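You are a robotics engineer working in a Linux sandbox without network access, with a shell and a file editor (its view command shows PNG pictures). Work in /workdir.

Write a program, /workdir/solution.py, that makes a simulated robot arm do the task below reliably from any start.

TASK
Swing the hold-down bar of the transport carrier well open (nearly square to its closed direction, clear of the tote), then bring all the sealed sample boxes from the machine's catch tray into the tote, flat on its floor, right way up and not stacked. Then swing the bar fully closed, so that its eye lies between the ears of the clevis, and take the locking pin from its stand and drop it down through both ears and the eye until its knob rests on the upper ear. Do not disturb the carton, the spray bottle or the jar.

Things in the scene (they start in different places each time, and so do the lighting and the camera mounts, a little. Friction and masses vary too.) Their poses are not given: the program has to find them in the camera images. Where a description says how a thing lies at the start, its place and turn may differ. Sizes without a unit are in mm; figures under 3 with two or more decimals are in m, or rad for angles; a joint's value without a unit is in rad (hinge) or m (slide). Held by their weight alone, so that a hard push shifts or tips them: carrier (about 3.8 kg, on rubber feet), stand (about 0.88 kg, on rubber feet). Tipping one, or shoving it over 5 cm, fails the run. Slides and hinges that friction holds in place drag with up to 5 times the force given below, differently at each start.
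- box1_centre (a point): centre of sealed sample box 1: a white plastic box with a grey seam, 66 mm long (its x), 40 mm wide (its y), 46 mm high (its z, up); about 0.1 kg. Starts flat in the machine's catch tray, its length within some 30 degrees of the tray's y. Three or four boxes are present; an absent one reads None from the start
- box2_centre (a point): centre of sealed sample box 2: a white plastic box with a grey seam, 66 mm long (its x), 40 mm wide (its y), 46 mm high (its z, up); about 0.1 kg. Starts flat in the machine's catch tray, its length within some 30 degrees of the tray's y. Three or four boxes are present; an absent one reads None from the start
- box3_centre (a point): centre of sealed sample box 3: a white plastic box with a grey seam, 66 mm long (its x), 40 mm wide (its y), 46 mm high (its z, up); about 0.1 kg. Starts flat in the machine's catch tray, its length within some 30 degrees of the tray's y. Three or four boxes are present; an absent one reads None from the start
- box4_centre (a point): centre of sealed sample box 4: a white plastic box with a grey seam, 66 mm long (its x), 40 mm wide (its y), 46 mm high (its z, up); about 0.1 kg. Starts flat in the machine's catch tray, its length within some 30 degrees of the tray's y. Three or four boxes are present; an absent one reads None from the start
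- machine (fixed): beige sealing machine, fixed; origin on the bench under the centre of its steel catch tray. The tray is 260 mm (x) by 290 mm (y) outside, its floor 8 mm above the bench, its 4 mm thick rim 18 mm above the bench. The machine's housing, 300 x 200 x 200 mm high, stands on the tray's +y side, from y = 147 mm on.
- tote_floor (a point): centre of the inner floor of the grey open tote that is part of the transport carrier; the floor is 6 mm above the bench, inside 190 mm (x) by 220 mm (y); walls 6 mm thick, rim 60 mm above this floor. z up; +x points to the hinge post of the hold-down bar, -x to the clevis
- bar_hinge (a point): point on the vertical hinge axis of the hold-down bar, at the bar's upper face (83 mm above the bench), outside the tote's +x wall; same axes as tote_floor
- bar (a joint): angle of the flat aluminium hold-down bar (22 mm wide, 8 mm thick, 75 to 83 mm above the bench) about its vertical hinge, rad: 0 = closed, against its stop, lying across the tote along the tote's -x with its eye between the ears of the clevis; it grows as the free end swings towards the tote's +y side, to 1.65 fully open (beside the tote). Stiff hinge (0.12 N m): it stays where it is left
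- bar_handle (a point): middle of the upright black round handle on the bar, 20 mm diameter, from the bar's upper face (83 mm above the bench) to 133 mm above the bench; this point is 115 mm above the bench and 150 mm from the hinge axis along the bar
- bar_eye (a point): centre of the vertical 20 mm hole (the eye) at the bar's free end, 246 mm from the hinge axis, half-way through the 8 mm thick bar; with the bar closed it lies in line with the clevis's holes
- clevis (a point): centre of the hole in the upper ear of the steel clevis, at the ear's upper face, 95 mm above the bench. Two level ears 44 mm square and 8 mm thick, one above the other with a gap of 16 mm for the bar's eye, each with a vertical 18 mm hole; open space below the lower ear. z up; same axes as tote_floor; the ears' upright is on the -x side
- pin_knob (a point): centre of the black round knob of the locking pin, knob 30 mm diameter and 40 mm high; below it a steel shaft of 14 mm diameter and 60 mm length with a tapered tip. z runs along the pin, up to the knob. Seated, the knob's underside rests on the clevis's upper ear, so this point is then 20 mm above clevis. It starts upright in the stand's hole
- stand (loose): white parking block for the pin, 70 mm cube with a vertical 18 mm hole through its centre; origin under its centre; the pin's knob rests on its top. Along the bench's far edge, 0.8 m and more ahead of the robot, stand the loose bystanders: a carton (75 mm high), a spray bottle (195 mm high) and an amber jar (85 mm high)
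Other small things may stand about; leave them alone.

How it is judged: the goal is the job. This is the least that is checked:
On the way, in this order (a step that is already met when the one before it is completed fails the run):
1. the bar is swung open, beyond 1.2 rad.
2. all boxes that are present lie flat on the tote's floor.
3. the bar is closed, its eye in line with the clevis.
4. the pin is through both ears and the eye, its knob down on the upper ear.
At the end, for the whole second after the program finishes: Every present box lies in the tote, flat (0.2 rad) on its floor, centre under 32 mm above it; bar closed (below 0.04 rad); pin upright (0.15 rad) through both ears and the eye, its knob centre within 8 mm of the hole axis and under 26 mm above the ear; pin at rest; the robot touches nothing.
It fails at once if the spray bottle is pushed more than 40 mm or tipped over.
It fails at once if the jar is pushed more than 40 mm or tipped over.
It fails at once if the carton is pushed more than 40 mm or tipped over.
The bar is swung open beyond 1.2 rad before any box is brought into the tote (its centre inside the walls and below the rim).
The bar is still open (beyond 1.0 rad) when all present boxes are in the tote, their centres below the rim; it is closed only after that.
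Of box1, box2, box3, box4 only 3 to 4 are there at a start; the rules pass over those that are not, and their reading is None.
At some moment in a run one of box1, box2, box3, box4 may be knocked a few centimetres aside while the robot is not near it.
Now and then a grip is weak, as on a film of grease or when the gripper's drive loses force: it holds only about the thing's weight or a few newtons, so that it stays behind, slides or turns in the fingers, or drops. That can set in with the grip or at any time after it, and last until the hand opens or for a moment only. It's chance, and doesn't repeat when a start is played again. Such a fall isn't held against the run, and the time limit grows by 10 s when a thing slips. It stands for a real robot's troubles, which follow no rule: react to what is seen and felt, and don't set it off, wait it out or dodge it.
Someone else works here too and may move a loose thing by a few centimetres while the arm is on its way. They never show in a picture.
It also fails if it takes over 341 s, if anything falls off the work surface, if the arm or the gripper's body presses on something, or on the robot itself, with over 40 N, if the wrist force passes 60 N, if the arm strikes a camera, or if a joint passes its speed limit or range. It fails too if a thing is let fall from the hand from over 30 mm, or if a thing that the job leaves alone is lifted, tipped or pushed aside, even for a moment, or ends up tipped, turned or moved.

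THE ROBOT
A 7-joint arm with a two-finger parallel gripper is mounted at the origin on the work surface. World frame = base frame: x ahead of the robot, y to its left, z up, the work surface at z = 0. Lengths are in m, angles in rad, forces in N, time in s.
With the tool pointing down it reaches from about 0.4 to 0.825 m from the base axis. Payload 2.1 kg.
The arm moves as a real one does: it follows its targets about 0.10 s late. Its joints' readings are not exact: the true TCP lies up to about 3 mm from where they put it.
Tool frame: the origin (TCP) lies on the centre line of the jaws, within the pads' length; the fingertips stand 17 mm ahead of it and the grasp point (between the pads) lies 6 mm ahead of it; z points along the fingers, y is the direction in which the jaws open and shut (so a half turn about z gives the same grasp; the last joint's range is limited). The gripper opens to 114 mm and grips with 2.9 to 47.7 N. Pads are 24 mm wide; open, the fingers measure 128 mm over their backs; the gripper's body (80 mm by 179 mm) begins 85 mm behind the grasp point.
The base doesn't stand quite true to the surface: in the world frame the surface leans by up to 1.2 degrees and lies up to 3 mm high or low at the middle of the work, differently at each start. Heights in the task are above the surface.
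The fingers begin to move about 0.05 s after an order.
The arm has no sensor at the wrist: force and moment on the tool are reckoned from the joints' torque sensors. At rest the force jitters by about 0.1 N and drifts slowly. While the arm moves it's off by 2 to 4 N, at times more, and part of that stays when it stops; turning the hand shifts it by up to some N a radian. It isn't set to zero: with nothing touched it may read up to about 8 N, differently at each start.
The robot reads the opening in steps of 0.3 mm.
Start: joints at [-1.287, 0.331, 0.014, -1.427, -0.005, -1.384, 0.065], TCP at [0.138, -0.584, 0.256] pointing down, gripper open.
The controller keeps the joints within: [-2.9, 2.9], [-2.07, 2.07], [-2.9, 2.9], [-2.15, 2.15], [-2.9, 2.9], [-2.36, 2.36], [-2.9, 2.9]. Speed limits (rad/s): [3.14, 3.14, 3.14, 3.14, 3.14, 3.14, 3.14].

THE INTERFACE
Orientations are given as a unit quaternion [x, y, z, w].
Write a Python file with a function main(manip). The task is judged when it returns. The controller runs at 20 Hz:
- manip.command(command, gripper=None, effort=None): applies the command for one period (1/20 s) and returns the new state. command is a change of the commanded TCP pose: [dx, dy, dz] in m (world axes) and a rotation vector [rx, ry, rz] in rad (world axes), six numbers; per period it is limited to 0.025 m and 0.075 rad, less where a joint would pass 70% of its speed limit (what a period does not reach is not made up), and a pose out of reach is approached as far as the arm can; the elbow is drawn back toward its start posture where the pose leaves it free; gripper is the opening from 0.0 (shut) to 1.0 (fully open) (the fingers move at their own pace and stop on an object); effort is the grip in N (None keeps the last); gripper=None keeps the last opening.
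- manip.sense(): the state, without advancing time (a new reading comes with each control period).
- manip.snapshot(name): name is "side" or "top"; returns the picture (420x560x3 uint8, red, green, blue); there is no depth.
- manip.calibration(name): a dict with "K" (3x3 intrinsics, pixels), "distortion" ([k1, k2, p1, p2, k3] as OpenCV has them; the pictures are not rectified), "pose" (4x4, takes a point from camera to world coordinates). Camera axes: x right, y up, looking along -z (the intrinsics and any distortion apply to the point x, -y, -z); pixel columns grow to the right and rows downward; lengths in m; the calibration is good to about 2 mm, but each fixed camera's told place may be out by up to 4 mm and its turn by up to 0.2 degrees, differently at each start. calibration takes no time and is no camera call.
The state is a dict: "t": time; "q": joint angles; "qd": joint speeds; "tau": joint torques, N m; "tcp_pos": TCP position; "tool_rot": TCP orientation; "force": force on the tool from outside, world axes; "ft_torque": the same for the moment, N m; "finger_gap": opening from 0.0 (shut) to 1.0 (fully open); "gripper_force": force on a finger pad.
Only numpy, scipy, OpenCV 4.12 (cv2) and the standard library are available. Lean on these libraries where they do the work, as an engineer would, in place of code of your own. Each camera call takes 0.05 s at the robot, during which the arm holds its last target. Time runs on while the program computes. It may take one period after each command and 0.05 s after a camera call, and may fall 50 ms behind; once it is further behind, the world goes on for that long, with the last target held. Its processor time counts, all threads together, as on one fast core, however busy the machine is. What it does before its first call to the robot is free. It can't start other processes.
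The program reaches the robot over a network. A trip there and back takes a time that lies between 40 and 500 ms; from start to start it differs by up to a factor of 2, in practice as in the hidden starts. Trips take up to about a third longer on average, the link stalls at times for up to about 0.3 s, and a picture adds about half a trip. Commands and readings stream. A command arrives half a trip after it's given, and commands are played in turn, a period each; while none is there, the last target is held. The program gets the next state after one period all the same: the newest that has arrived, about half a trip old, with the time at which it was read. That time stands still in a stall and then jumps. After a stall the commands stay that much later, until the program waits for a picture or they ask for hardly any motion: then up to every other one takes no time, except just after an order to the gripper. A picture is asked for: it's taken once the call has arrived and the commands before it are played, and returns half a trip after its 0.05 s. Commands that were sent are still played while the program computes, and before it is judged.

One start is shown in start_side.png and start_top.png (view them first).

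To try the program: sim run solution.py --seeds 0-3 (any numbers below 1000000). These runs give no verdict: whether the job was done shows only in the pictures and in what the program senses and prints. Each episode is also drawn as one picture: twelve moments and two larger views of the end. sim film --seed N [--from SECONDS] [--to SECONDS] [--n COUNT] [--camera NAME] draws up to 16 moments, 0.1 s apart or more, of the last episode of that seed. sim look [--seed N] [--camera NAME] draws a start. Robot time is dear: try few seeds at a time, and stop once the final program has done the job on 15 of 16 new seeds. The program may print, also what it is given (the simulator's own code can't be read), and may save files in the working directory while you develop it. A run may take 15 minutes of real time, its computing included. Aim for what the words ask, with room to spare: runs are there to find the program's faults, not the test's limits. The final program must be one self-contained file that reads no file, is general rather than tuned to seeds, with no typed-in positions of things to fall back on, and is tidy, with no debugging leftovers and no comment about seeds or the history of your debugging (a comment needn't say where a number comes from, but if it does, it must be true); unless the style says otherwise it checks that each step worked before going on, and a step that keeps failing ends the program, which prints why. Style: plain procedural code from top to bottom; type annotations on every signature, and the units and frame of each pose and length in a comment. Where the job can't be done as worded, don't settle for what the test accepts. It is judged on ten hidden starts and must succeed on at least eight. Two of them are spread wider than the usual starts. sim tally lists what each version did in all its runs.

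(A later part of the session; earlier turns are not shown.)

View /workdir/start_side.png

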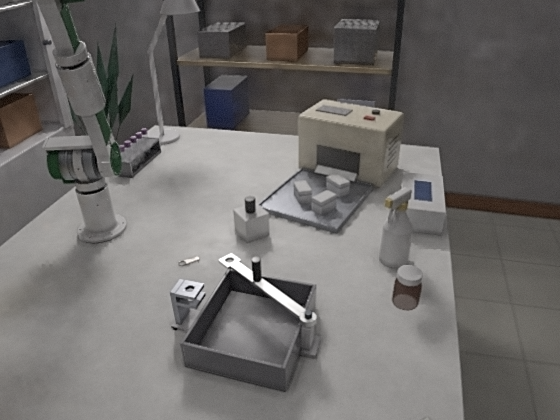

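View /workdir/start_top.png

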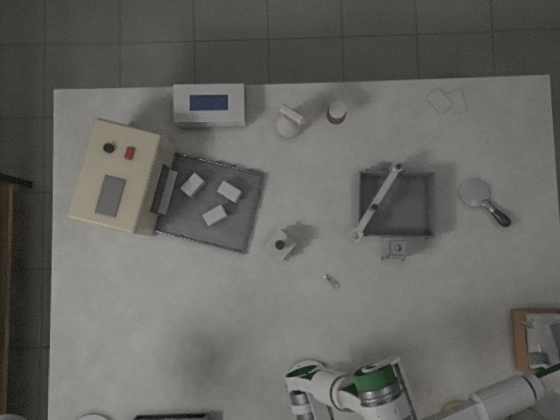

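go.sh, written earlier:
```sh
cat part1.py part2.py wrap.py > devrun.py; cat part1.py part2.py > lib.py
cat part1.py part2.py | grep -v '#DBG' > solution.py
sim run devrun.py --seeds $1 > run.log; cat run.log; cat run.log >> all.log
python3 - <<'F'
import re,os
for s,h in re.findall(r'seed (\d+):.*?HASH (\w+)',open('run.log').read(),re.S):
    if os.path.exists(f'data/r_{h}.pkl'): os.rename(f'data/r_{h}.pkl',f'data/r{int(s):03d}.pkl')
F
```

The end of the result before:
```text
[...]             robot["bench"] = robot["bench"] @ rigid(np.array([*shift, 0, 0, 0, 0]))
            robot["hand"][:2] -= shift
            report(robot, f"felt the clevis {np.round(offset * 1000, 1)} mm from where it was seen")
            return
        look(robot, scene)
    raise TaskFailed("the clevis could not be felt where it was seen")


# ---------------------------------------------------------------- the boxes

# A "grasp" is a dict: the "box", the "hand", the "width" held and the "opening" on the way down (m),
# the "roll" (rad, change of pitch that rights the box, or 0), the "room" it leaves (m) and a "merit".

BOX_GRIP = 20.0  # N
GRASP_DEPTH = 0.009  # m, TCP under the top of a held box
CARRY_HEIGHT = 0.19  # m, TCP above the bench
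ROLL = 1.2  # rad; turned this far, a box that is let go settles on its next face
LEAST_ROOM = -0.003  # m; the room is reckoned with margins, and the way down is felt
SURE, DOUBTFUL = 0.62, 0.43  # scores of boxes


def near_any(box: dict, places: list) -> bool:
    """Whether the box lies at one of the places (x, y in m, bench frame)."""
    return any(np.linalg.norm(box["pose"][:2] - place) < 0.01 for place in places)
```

```bash
cd /workdir && cat part1.py
```

```bash
cd /workdir && sed -n 1,420p part2.py
```

```bash
cd /workdir && sed -n '421,$p' part2.py; cat go.sh; wc part1.py part2.py
```

```text
"""Open the carrier's bar, move the sample boxes into the tote, close the bar and pin it.

Units are m, rad, N and s; px where it says so.
Frames:
  world    the robot's base frame
  bench    nearly the world frame, but with z = 0 on the (slightly leaning) bench
  carrier  on the bench under the centre of the tote, +x towards the hinge post
  machine  on the bench under the centre of the catch tray, +y towards the housing
  tool     as the robot defines it; seen from above, the jaws move square to its x
A "pose" is (x, y, yaw) in the bench frame. A "hand" is (x, y, z, yaw, pitch) of the TCP in the
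bench frame: yaw is the heading of the tool's x, and pitch swings the fingertips from straight
down towards that heading.
"""
from typing import Any, Callable

import cv2
import numpy as np
from scipy.optimize import least_squares
from scipy.spatial.transform import Rotation

Array = np.ndarray

# Sizes, m; heights are above the bench.
TRAY_FLOOR, TOTE_FLOOR, TOTE_RIM = 0.008, 0.006, 0.066
BAR_TOP, HANDLE_TOP, CLEVIS_TOP, STAND_TOP, KNOB_TOP = 0.083, 0.133, 0.095, 0.070, 0.110
HANDLE_ARM, HANDLE_WIDTH, KNOB_WIDTH, SHAFT_LENGTH = 0.150, 0.020, 0.030, 0.060
HINGE_X, CLEVIS_X = 0.113, -0.133  # m, carrier frame

# A "box" is a dict: its "pose", the height of the "floor" it lies on (m), its "rest" and a "score".
# For each way of resting, the box's size (m) and the direction of its lid, in the frame of its pose.
SIZE = {"upright": (0.066, 0.040, 0.046), "upside down": (0.040, 0.066, 0.046),
        "on its side": (0.046, 0.066, 0.040), "on its end": (0.046, 0.040, 0.066)}
LID = {"upright": (0, 0, 1), "upside down": (0, 0, -1), "on its side": (1, 0, 0), "on its end": (1, 0, 0)}
SEAM = 0.011  # m, from a box's centre towards its lid


# ---------------------------------------------------------------- geometry

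def transform(poses: Array, points: Array) -> Array:
    """Bench-frame places (..., *points.shape) of points (m, own frame) of a thing at each pose."""
    poses, points = np.asarray(poses), np.asarray(points)
    x, y, yaw = (poses[..., i].reshape(poses.shape[:-1] + (1,) * (points.ndim - 1)) for i in range(3))
    cos, sin = np.cos(yaw), np.sin(yaw)
    axes = [x + cos * points[..., 0] - sin * points[..., 1], y + sin * points[..., 0] + cos * points[..., 1]]
    if points.shape[-1] == 3:
        axes.append(np.broadcast_to(points[..., 2], axes[0].shape))
    return np.stack(axes, -1)


def to_local(pose: Array, points: Array) -> Array:
    """Bench-frame points (x, y in m) in the frame of the thing at pose."""
    cos, sin = np.cos(pose[2]), np.sin(pose[2])
    return (points[..., :2] - pose[:2]) @ np.array([[cos, -sin], [sin, cos]])


def compose(pose: Array, local: Array) -> Array:
    """Bench-frame poses of poses (..., 3) given in the frame of the thing at pose."""
    local = np.asarray(local, float)
    return np.concatenate([transform(pose, local[..., :2]), local[..., 2:] + pose[2]], -1)


def grid(*axes: Any) -> Array:
    """All combinations of the axes' values, one to a row."""
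    return np.stack(np.meshgrid(*axes, indexing="ij"), -1).reshape(-1, len(axes))


def rigid(change: Array) -> Array:
    """4x4 matrix of a shift change[:3] (m) and a rotation vector change[3:] (rad)."""
    matrix = np.eye(4)
    matrix[:3, :3] = Rotation.from_rotvec(change[3:]).as_matrix()
    matrix[:3, 3] = change[:3]
    return matrix


def bar_pose(carrier: Array, angle: Any) -> Array:
    """Pose of the bar at a hinge angle (rad): origin on the hinge, its free end along -x."""
    angle = np.asarray(angle, float)
    return compose(carrier, np.stack([HINGE_X + 0 * angle, 0 * angle, -angle], -1))


def handle_place(carrier: Array, angle: Any) -> Array:
    """(x, y) of the handle's axis (m, bench frame) at a hinge angle (rad)."""
    return transform(bar_pose(carrier, angle), np.array([-HANDLE_ARM, 0.0]))


# ---------------------------------------------------------------- edge models
# A model is an array with a row for each short straight edge, in m in the thing's own frame:
# start (3), end (3), normal of the face that must be turned to the camera (3), and the contrast:
# +1 if the picture is brighter on the edge's left, -1 if darker, 0 if it may be either.

UP = (0.0, 0.0, 1.0)


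def line(start: tuple, end: tuple, contrast: int, pieces: int = 1, face: tuple = UP) -> Array:
    """Model of a straight edge from start to end (m, own frame)."""
    points = np.linspace(start, end, pieces + 1)
    return np.array([[*a, *b, *face, contrast] for a, b in zip(points, points[1:])])


def rectangle(centre: tuple, size: tuple, contrast: int, pieces: int = 1, on_walls: bool = False) -> Array:
    """Model of a level rectangle (m, own frame); left is inside, or above if it runs on walls."""
    corners = [np.add(centre, (i * size[0] / 2, j * size[1] / 2, 0)) for i, j in ((1, -1), (1, 1), (-1, 1), (-1, -1))]
    walls = ((1, 0, 0), (0, 1, 0), (-1, 0, 0), (0, -1, 0))
    return np.vstack([line(corners[i], corners[(i + 1) % 4], contrast, pieces, walls[i] if on_walls else UP)
                      for i in range(4)])


def circle(centre: tuple, diameter: float, contrast: int) -> Array:
    """Model of a level circle (m, own frame); left is inside."""
    turns = np.linspace(0, 2 * np.pi, 9)
    points = np.add(centre, 0.52 * diameter * np.stack([np.cos(turns), np.sin(turns), 0 * turns], 1))
    return np.vstack([line(a, b, contrast) for a, b in zip(points, points[1:])])


def dark_post(diameter: float, bottom: float, top: float) -> dict:
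    """Models, by camera, of an upright black cylinder (m) whose +x faces the side camera."""
    radius = diameter / 2
    lid, foot = circle((0, 0, top), diameter, -1), circle((0, 0, bottom), diameter, -1)
    return {"top": lid,
            "side": np.vstack([lid[3:5], foot[[0, 7]], line((0, radius, bottom), (0, radius, top), -1, 2),
                               line((0, -radius, top), (0, -radius, bottom), -1, 2)])}


def box_models(rest: str, floor: float, seam: bool = True) -> dict:
    """Models, by camera, of a box resting at a height of floor (m); an upright one may show its seam."""
    size = SIZE[rest]
    top = (0, 0, floor + size[2])
    side = [rectangle(top, size, 0, 2), rectangle(top, size, 1, 2, True), rectangle((0, 0, floor), size, 0, 1, True)]
    if seam and rest == "upright":
        side += [rectangle((0, 0, floor + size[2] / 2 + SEAM + 0.004 * sign), size, sign, 2, True) for sign in (1, -1)]
    return {"top": np.vstack([rectangle(top, size, 1, 2), rectangle(top, size, 0, 2)]), "side": np.vstack(side)}


def for_both(model: Array) -> dict:
    """The same model for both cameras."""
    return {"top": model, "side": model}


TOTE_OUTLINE = {"top": rectangle((0, 0, 0.05), (0.202, 0.232), -1, 2)}
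CARRIER = for_both(np.vstack([
    rectangle((0, 0, TOTE_RIM), (0.202, 0.232), 0, 4),
    rectangle((0, 0, TOTE_RIM), (0.190, 0.220), -1, 4),
    rectangle((0, 0, 0), (0.202, 0.232), -1, 4, True),
    rectangle((CLEVIS_X - 0.006, 0, CLEVIS_TOP), (0.056, 0.044), 0, 2),
    circle((CLEVIS_X, 0, CLEVIS_TOP), 0.018, -1)]))
CARRIER["top"] = np.vstack([CARRIER["top"], circle((HINGE_X, 0, 0.092), 0.016, -1)])
BAR = for_both(np.vstack([line((-0.21, -0.011, BAR_TOP), (-0.03, -0.011, BAR_TOP), 0, 5),
                          line((-0.03, 0.011, BAR_TOP), (-0.21, 0.011, BAR_TOP), 0, 5)]))
HANDLE = dark_post(HANDLE_WIDTH, BAR_TOP, HANDLE_TOP)
KNOB = dark_post(KNOB_WIDTH, STAND_TOP, KNOB_TOP)
LYING_KNOB = {"top": rectangle((0, 0, 0.018), (0.04, KNOB_WIDTH), -1, 2)}
FRONT = (0.0, -1.0, 0.0)
MACHINE = for_both(np.vstack([
    rectangle((0, 0.247, 0.198), (0.294, 0.194), 0, 3),
    rectangle((-0.060, 0.237, 0.203), (0.110, 0.060), -1, 2),
    rectangle((0, 0, 0.018), (0.260, 0.290), 0, 3)[[0, 1, 2, 6, 7, 8, 9, 10, 11]],
    line((0.075, 0.146, 0.115), (-0.075, 0.146, 0.115), -1, 3, FRONT),
    line((0.075, 0.146, 0.050), (0.075, 0.146, 0.115), -1, 2, FRONT),
    line((-0.075, 0.146, 0.115), (-0.075, 0.146, 0.050), -1, 2, FRONT)]))


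# ---------------------------------------------------------------- solids and clearance
# A solid is a block standing on the bench: its pose, then its length, width and height (m).

def solids_at(pose: Array, blocks: list) -> Array:
    """Solids of blocks (x, y, length, width, height in m) in the frame of the thing at pose."""
    return np.array([[*compose(pose, (x, y, 0)), *size] for x, y, *size in blocks])


def machine_solids(machine: Array) -> Array:
    """The housing, its chute and the tray's rim."""
    return solids_at(machine, [(0, 0.247, 0.3, 0.2, 0.2), (0, 0.133, 0.14, 0.028, 0.045),
                               (0.128, 0, 0.004, 0.29, 0.018), (-0.128, 0, 0.004, 0.29, 0.018),
                               (0, -0.143, 0.26, 0.004, 0.018)])


def carrier_solids(carrier: Array, angle: float) -> Array:
    """The tote's walls, the clevis, the hinge post, and the bar with its handle at angle (rad)."""
    fixed = solids_at(carrier, [(0.098, 0, 0.006, 0.232, TOTE_RIM), (-0.098, 0, 0.006, 0.232, TOTE_RIM),
                                (0, 0.113, 0.202, 0.006, TOTE_RIM), (0, -0.113, 0.202, 0.006, TOTE_RIM),
                                (CLEVIS_X - 0.006, 0, 0.056, 0.044, CLEVIS_TOP), (HINGE_X, 0, 0.03, 0.03, 0.097)])
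    moving = solids_at(bar_pose(carrier, angle), [(-0.13, 0, 0.27, 0.024, BAR_TOP),
                                                  (-HANDLE_ARM, 0, HANDLE_WIDTH, HANDLE_WIDTH, HANDLE_TOP)])
    return np.vstack([fixed, moving])


def stand_solids(knob: Array) -> Array:
    """The stand, whichever way it is turned, and the pin's knob at (x, y) in m, bench frame."""
    return solids_at(np.append(knob, 0), [(0, 0, 0.09, 0.09, STAND_TOP), (0, 0, KNOB_WIDTH, KNOB_WIDTH, KNOB_TOP)])


def box_solids(boxes: list) -> Array:
    """The boxes as solids."""
    return np.array([[*box["pose"], *SIZE[box["rest"]][:2], box["floor"] + SIZE[box["rest"]][2]]
                     for box in boxes]).reshape(-1, 6)


def fixtures(scene: dict) -> Array:
    """All solids but the boxes, with a block over the bench's far edge, where the bystanders are."""
    return np.vstack([machine_solids(scene["machine"]), carrier_solids(scene["carrier"], scene["bar"]),
                      stand_solids(scene["knob"]), [1.0, 0, 0, 0.43, 2.0, 0.2]])


def outline(size: Any, height: float, pieces: int = 4) -> Array:
    """Midpoints of the pieces of each side of a level rectangle of a size at a height (m, own frame)."""
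    edges = rectangle((0, 0, height), size, 0, pieces)
    return (edges[:, :3] + edges[:, 3:6]) / 2


def clearance(points: Array, solids: Array) -> Array:
    """Least distance (m, negative inside) from each set of points (sets, n, 3; bench frame) to solids."""
    least = np.full(len(points), np.inf)
    for solid in solids:
        beyond = np.abs(to_local(solid[:3], points)) - solid[3:5] / 2
        least = np.minimum(least, np.maximum(np.maximum(beyond[..., 0], beyond[..., 1]), points[..., 2] - solid[5]).min(1))
    return least


# ---------------------------------------------------------------- pictures and model fitting

SHARP, BLURRED = 0.6, 1.5  # px, smoothing for fine fits and for coarse searches


def make_view(camera: dict, frames: list) -> dict:
    """The camera with its frames averaged and undistorted, and their log-brightness gradients."""
    rgb = cv2.undistort(np.mean(frames, 0).astype(np.float32), camera["K"], camera["distortion"])
    valid = cv2.erode((rgb.sum(2) > 0).astype(np.uint8), np.ones((9, 9), np.uint8), borderValue=0)
    brightness = np.log(rgb.mean(2) + 15)
    view = dict(camera, rgb=rgb, brightness=brightness)
    for blur in (SHARP, BLURRED):
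        smooth = cv2.GaussianBlur(brightness, (0, 0), blur)
        scale = valid[..., None] * np.float32(np.hypot(blur, 1) / 8)
        view[blur] = np.dstack([cv2.Sobel(smooth, -1, 1, 0), cv2.Sobel(smooth, -1, 0, 1)]) * scale
    return view


def project(camera: dict, points: Array) -> Array:
    """Undistorted pixels of points (m, bench frame); camera["pose"] takes OpenCV axes to the bench."""
    matrix = camera["K"] @ np.linalg.inv(camera["pose"])[:3]
    return cv2.perspectiveTransform(points.reshape(1, -1, 3), matrix).reshape(points.shape[:-1] + (2,))


def sample(image: Array, pixels: Array) -> Array:
    """The image's values at pixels (rows, ..., 2)."""
    flat = pixels.reshape(len(pixels), -1, 2).astype(np.float32)
    return cv2.remap(image, flat, None, cv2.INTER_LINEAR).reshape(pixels.shape[:-1] + image.shape[2:])


def edge_pixels(camera: dict, model: Array, poses: Array) -> tuple[Array, Array, Array]:
    """For each pose and edge: its two ends (px), its unit left normal, and whether it is in sight."""
    model, poses = model.astype(np.float32), poses.astype(np.float32)
    points = transform(poses, model[:, :6].reshape(-1, 2, 3))
    ends = project(camera, points)
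    along = ends[:, :, 1] - ends[:, :, 0]
    left = np.stack([along[..., 1], -along[..., 0]], -1) / np.hypot(along[..., :1], along[..., 1:])
    ray = camera["pose"][:3, 3].astype(np.float32) - points[:, :, 0]
    faces = transform(poses * np.float32([0, 0, 1]), model[:, 6:9])
    return ends, left, np.einsum("pei,pei->pe", faces, ray) > 0.15


def edge_strength(gradients: Array, model: Array, ends: Array, left: Array) -> Array:
    """How well the picture shows each edge at ends (px), from 0 to 1."""
    gradient = sum(sample(gradients, ends[:, :, 0] * (1 - u) + ends[:, :, 1] * u) for u in (1 / 6, 1 / 2, 5 / 6)) / 3
    across = gradient[..., 0] * left[..., 0] + gradient[..., 1] * left[..., 1]
    along = gradient[..., 0] * left[..., 1] - gradient[..., 1] * left[..., 0]
    contrast = model[:, 9].astype(np.float32)
    strength = np.maximum(np.where(contrast == 0, np.abs(across), across * contrast) - 0.5 * np.abs(along), 0)
    return strength / (strength + 0.06)


def match(views: dict, models: dict, poses: Array, blur: float = SHARP) -> Array:
    """Score from 0 to 1 of each pose, averaged over the cameras that have a view and a model."""
    names = [name for name in views if name in models]
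    scores = np.zeros(len(poses))
    for name in names:
        for first in range(0, len(poses), 2000):
            ends, left, seen = edge_pixels(views[name], models[name], poses[first:first + 2000])
            strength = edge_strength(views[name][blur], models[name], ends, left)
            scores[first:first + 2000] += (strength * seen).sum(1) / seen.sum(1)
    return scores / len(names)


def refine(views: dict, models: dict, pose: Array, step: float, turn: float) -> tuple[Array, float]:
    """Best pose near pose and its score, by a shrinking search that starts at step (m), turn (rad)."""
    steps = np.arange(-2, 3)
    offsets = grid(steps * step, steps * step, steps * turn if turn else [0.0])
    for shrink, blur in ((1, BLURRED), (2, SHARP), (4, SHARP), (8, SHARP)):
        poses = pose + offsets / shrink
        scores = match(views, models, poses, blur)
        pose = poses[scores.argmax()]
    return pose, float(scores.max())


def peaks(poses: Array, scores: Array, count: int, spacing: float) -> list:
    """The best poses, at least spacing (m) apart."""
    found = []
    while len(found) < count and len(poses):
        found.append(poses[scores.argmax()])
        far = np.linalg.norm(poses[:, :2] - found[-1][:2], axis=1) > spacing
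        poses, scores = poses[far], scores[far]
    return found


def search(views: dict, coarse: dict, fine: dict, poses: Array, count: int, turn: float) -> list:
    """(pose, score) of the best count places among poses, refined and best first; turn in rad."""
    starts = peaks(poses, match(views, coarse, poses, BLURRED), count, 0.012)
    return sorted((refine(views, fine, start, 0.003, turn) for start in starts), key=lambda fit: -fit[1])


def at_all_yaws(places: Array) -> Array:
    """Poses at places (x, y in m, bench frame), turned through half a turn in steps."""
    yaws = np.arange(0, np.pi, np.pi / 12)
    return np.column_stack([np.repeat(places, len(yaws), 0), np.tile(yaws, len(places))])


def workspace(step: float, yaws: Any) -> Array:
    """Poses, step (m) apart, all over the bench in front of the arm."""
    poses = grid(np.arange(0.25, 0.85, step), np.arange(-0.6, 0.6, step), yaws)
    return poses[np.linalg.norm(poses[:, :2], axis=1) < 0.85]


def facing_side_camera(views: dict, places: Array) -> Array:
    """Poses at places (x, y in m, bench frame) whose +x faces the side camera."""
    towards = views["side"]["pose"][:2, 3] - places[..., :2]
    return np.concatenate([places[..., :2], np.arctan2(towards[..., 1:], towards[..., :1])], -1)


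# ---------------------------------------------------------------- finding things

def find_carrier(views: dict) -> Array:
    """Pose of the carrier in the top view."""
    top = {"top": views["top"]}
    poses = workspace(0.011, np.arange(-0.8, 0.81, 0.115))
    return search(top, TOTE_OUTLINE, CARRIER, poses, 6, 0.03)[0][0]


def find_machine(views: dict) -> Array:
    """Pose of the machine in the top view, among the poses that put its housing on beige."""
    top = {"top": views["top"]}
    rgb = cv2.GaussianBlur(views["top"]["rgb"], (0, 0), 1)
    warmth = (rgb[..., 0] - rgb[..., 2]) / (rgb.mean(2) + 15)
    beige = np.clip((warmth - np.median(warmth[100:-100, 100:-100])) / 0.12, 0, 1)
    lid = grid(np.linspace(-0.14, 0.14, 4), np.linspace(0.157, 0.337, 3), [0.2])
    poses = workspace(0.01, np.arange(-1.0, 1.01, 0.07))
    cover = np.concatenate([sample(beige, project(views["top"], transform(part, lid))).mean(1)
                            for part in np.array_split(poses, 20)])
    return search(top, MACHINE, MACHINE, poses[np.argsort(-cover)[:5000]], 6, 0.02)[0][0]


def measure_edges(view: dict, model: Array, pose: Array) -> tuple:
    """The model's visible edges: midpoints (m, own frame), where they are seen (px), normals, weights."""
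    ends, left, seen = edge_pixels(view, model, pose[None])
    shifts = np.linspace(-2, 2, 33)
    strength = edge_strength(view[SHARP], model, ends + shifts[:, None, None, None] * left[:, :, None], left)
    best = (strength * (1 - 0.08 * shifts[:, None] ** 2)).argmax(0)
    middles = (model[:, :3] + model[:, 3:6]) / 2
    pixels = project(view, transform(pose, middles)) + shifts[best, None] * left[0]
    return middles, pixels, left[0], strength.max(0) * seen[0]


def survey(views: dict) -> tuple[dict, Array, Array, Array]:
    """Fit the bench's lean and the cameras' errors, within their tolerances, to carrier and machine.

    Takes views posed in the world frame. Returns the cameras posed in the bench frame, the 4x4
    matrix from bench to world, and the poses of the carrier and of the machine.
    """
    starts = [find_carrier(views), find_machine(views)]
    sightings = []
    for thing, models in enumerate((CARRIER, MACHINE)):
        near = starts[thing] + grid(np.arange(-0.021, 0.022, 0.003), np.arange(-0.036, 0.037, 0.004), [-0.04, 0, 0.04])
        side_pose = search({"side": views["side"]}, models, models, near, 2, 0.015)[0][0]
        for name, pose in (("top", starts[thing]), ("side", side_pose)):
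            sightings.append((name, thing, *measure_edges(views[name], models[name], pose)))
    middle = rigid(np.array([*(starts[0][:2] + starts[1][:2]) / 2, 0, 0, 0, 0]))
    spread = np.array(([0.0025] * 3 + [0.002] * 3) * 2 + [0.002, 0.01, 0.01])

    def unpack(values: Array) -> tuple[dict, Array, Array]:
        errors = values[:15] * spread
        bench = middle @ rigid(np.array([0, 0, *errors[12:], 0])) @ np.linalg.inv(middle)
        cameras = {name: {"K": views[name]["K"], "distortion": views[name]["distortion"],
                          "pose": np.linalg.inv(bench) @ views[name]["pose"] @ rigid(errors[6 * i:6 * i + 6])}
                   for i, name in enumerate(("top", "side"))}
        return cameras, bench, starts + values[15:].reshape(2, 3) * 0.01

    def residuals(values: Array) -> Array:
        cameras, _, poses = unpack(values)
        parts = [values[:15]]
        for name, thing, middles, pixels, normals, weights in sightings:
            miss = ((project(cameras[name], transform(poses[thing], middles)) - pixels) * normals).sum(1)
            parts.append(1.5 * weights * miss / (1 + miss ** 2) ** 0.25)
        return np.concatenate(parts)

    cameras, bench, poses = unpack(least_squares(residuals, np.zeros(21), max_nfev=30).x)
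    return cameras, bench, poses[0], poses[1]


def find_bar(views: dict, carrier: Array) -> float:
    """Hinge angle of the bar, rad."""
    angles = np.arange(-0.05, 1.72, 0.005)
    handles = facing_side_camera(views, handle_place(carrier, angles))
    return float(angles[(match(views, BAR, bar_pose(carrier, angles)) + match(views, HANDLE, handles)).argmax()])


def find_knob(views: dict, places: Array) -> tuple[Array, float]:
    """Best place (x, y in m, bench frame) among places for the knob on its stand, and its score."""
    pose, score = search(views, KNOB, KNOB, facing_side_camera(views, places), 5, 0.0)[0]
    return pose[:2], score


def boxes_overlap(first: dict, second: dict) -> bool:
    """Whether the two boxes would reach well into each other."""
    shapes = [(tuple(1000 * box["pose"][:2]), tuple(1000 * np.array(SIZE[box["rest"]][:2]) - 10), np.degrees(box["pose"][2]))
              for box in (first, second)]
    return cv2.rotatedRectangleIntersection(*shapes)[0] != cv2.INTERSECT_NONE


def brightness_at(view: dict, pose: Array, points: Array) -> Array:
    """Log brightness of points (m) in the frame of the thing at pose."""
    return sample(view["brightness"], project(view, transform(pose, points))[None])[0]


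def top_contrast(views: dict, box: dict) -> float:
    """How much brighter the box's top is than what lies beside it, on the second weakest side."""
    size = np.array(SIZE[box["rest"]])
    inner, outer = (brightness_at(views["top"], box["pose"], outline(size + grow, box["floor"] + size[2], 6))
                    for grow in (-0.012, 0.012))
    return float(np.sort((inner - outer).reshape(4, 6)[:, 1:5].mean(1))[1])


def seam_contrast(views: dict, box: dict) -> float:
    """How much darker the line where the box's seam should be is than both its borders."""
    size, lid = np.array(SIZE[box["rest"]]), np.array(LID[box["rest"]])
    centre = np.array([0, 0, box["floor"] + size[2] / 2]) + SEAM * lid
    depths, weights = [], []
    for view in views.values():
        ray = view["pose"][:3, 3] - transform(box["pose"], centre)
        for face in np.vstack([np.eye(3), -np.eye(3)]):
            if face @ lid == 0:
                along = np.cross(face, lid) * size
                points = centre + face * size / 2 + np.outer(np.linspace(-0.35, 0.35, 9), along)
                low, seam, high = (brightness_at(view, box["pose"], points + shift * lid).mean() for shift in (-0.0075, 0, 0.0075))
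                facing = transform(box["pose"] * [0, 0, 1], face) @ ray / np.linalg.norm(ray)
                depths.append(min(low, high) - seam)
                weights.append(max(facing - 0.3, 0) * np.linalg.norm(along))
    return float(np.average(depths, weights=weights))


def rest_merit(views: dict, box: dict) -> float:
    """A score for comparing ways in which one box might rest; upright has the benefit of the doubt."""
    shape = match(views, box_models(box["rest"], box["floor"], seam=False), box["pose"][None])[0]
    return shape + 2.0 * np.clip(seam_contrast(views, box), 0, 0.07) + 0.05 * (box["rest"] == "upright")


def misses_at(scene: dict, pose: Array) -> int:
    """How often a grasp has failed on a box seen at about this pose."""
    return sum(np.linalg.norm(pose[:2] - miss[:2]) < 0.008 and abs(np.sin(pose[2] - miss[2])) < 0.25
               for miss in scene["misses"])


def find_boxes(scene: dict, places: Array, floor: float, solids: Array, rests: Any) -> list:
    """Possible boxes, best first, near places (x, y in m, bench frame), on floor (m), clear of solids.

    Poses at which two grasps have failed are left out, so that the next best fit gets its turn.
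    """
    views, everywhere, fits = scene["views"], at_all_yaws(places), []
    for rest in rests:
        models = box_models(rest, floor)
        poses = everywhere[np.argsort(-match(views, {"top": models["top"]}, everywhere, BLURRED))[:8000]]
        poses = poses[clearance(transform(poses, outline(np.subtract(SIZE[rest], 0.008), floor, 6)), solids) > 0]
        for pose, edges in search(views, models, models, poses, 20, 0.08):
            if misses_at(scene, pose) >= 2:
                continue
            box = max(({"pose": pose + [0, 0, flip], "floor": floor, "rest": rest} for flip in (0, np.pi)),
                      key=lambda option: seam_contrast(views, option))
            box["score"] = edges + 0.7 * np.clip(top_contrast(views, box), 0, 0.25)
            fits.append((edges + (3 * rest_merit(views, box) if len(rests) > 1 else 0), box))
    found = []
    for _, box in sorted(fits, key=lambda fit: -fit[0]):
        if not any(boxes_overlap(box, other) for other in found):
            found.append(box)
    return sorted(found, key=lambda box: -box["score"])


def places_within(frame: Array, reach_x: float, reach_y: float) -> Array:
    """Places (x, y in m, bench frame) all over a rectangle that reaches this far (m) from the pose frame."""
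    return transform(frame, grid(np.arange(-reach_x, reach_x, 0.005), np.arange(-reach_y, reach_y, 0.005)))


def changed_places(scene: dict) -> Array:
    """Places (x, y in m, bench frame) about which the top view differs from the earlier one."""
    now, earlier = scene["views"]["top"], scene["earlier_views"]["top"]
    change = cv2.GaussianBlur(now["brightness"] - earlier["brightness"], (0, 0), 1)
    change = cv2.blur((np.abs(change - np.median(change)) > 0.05).astype(np.float32), (21, 21))
    places = workspace(0.005, [0.03])
    return places[sample(change, project(now, places)[None])[0] > 0.2, :2]
```

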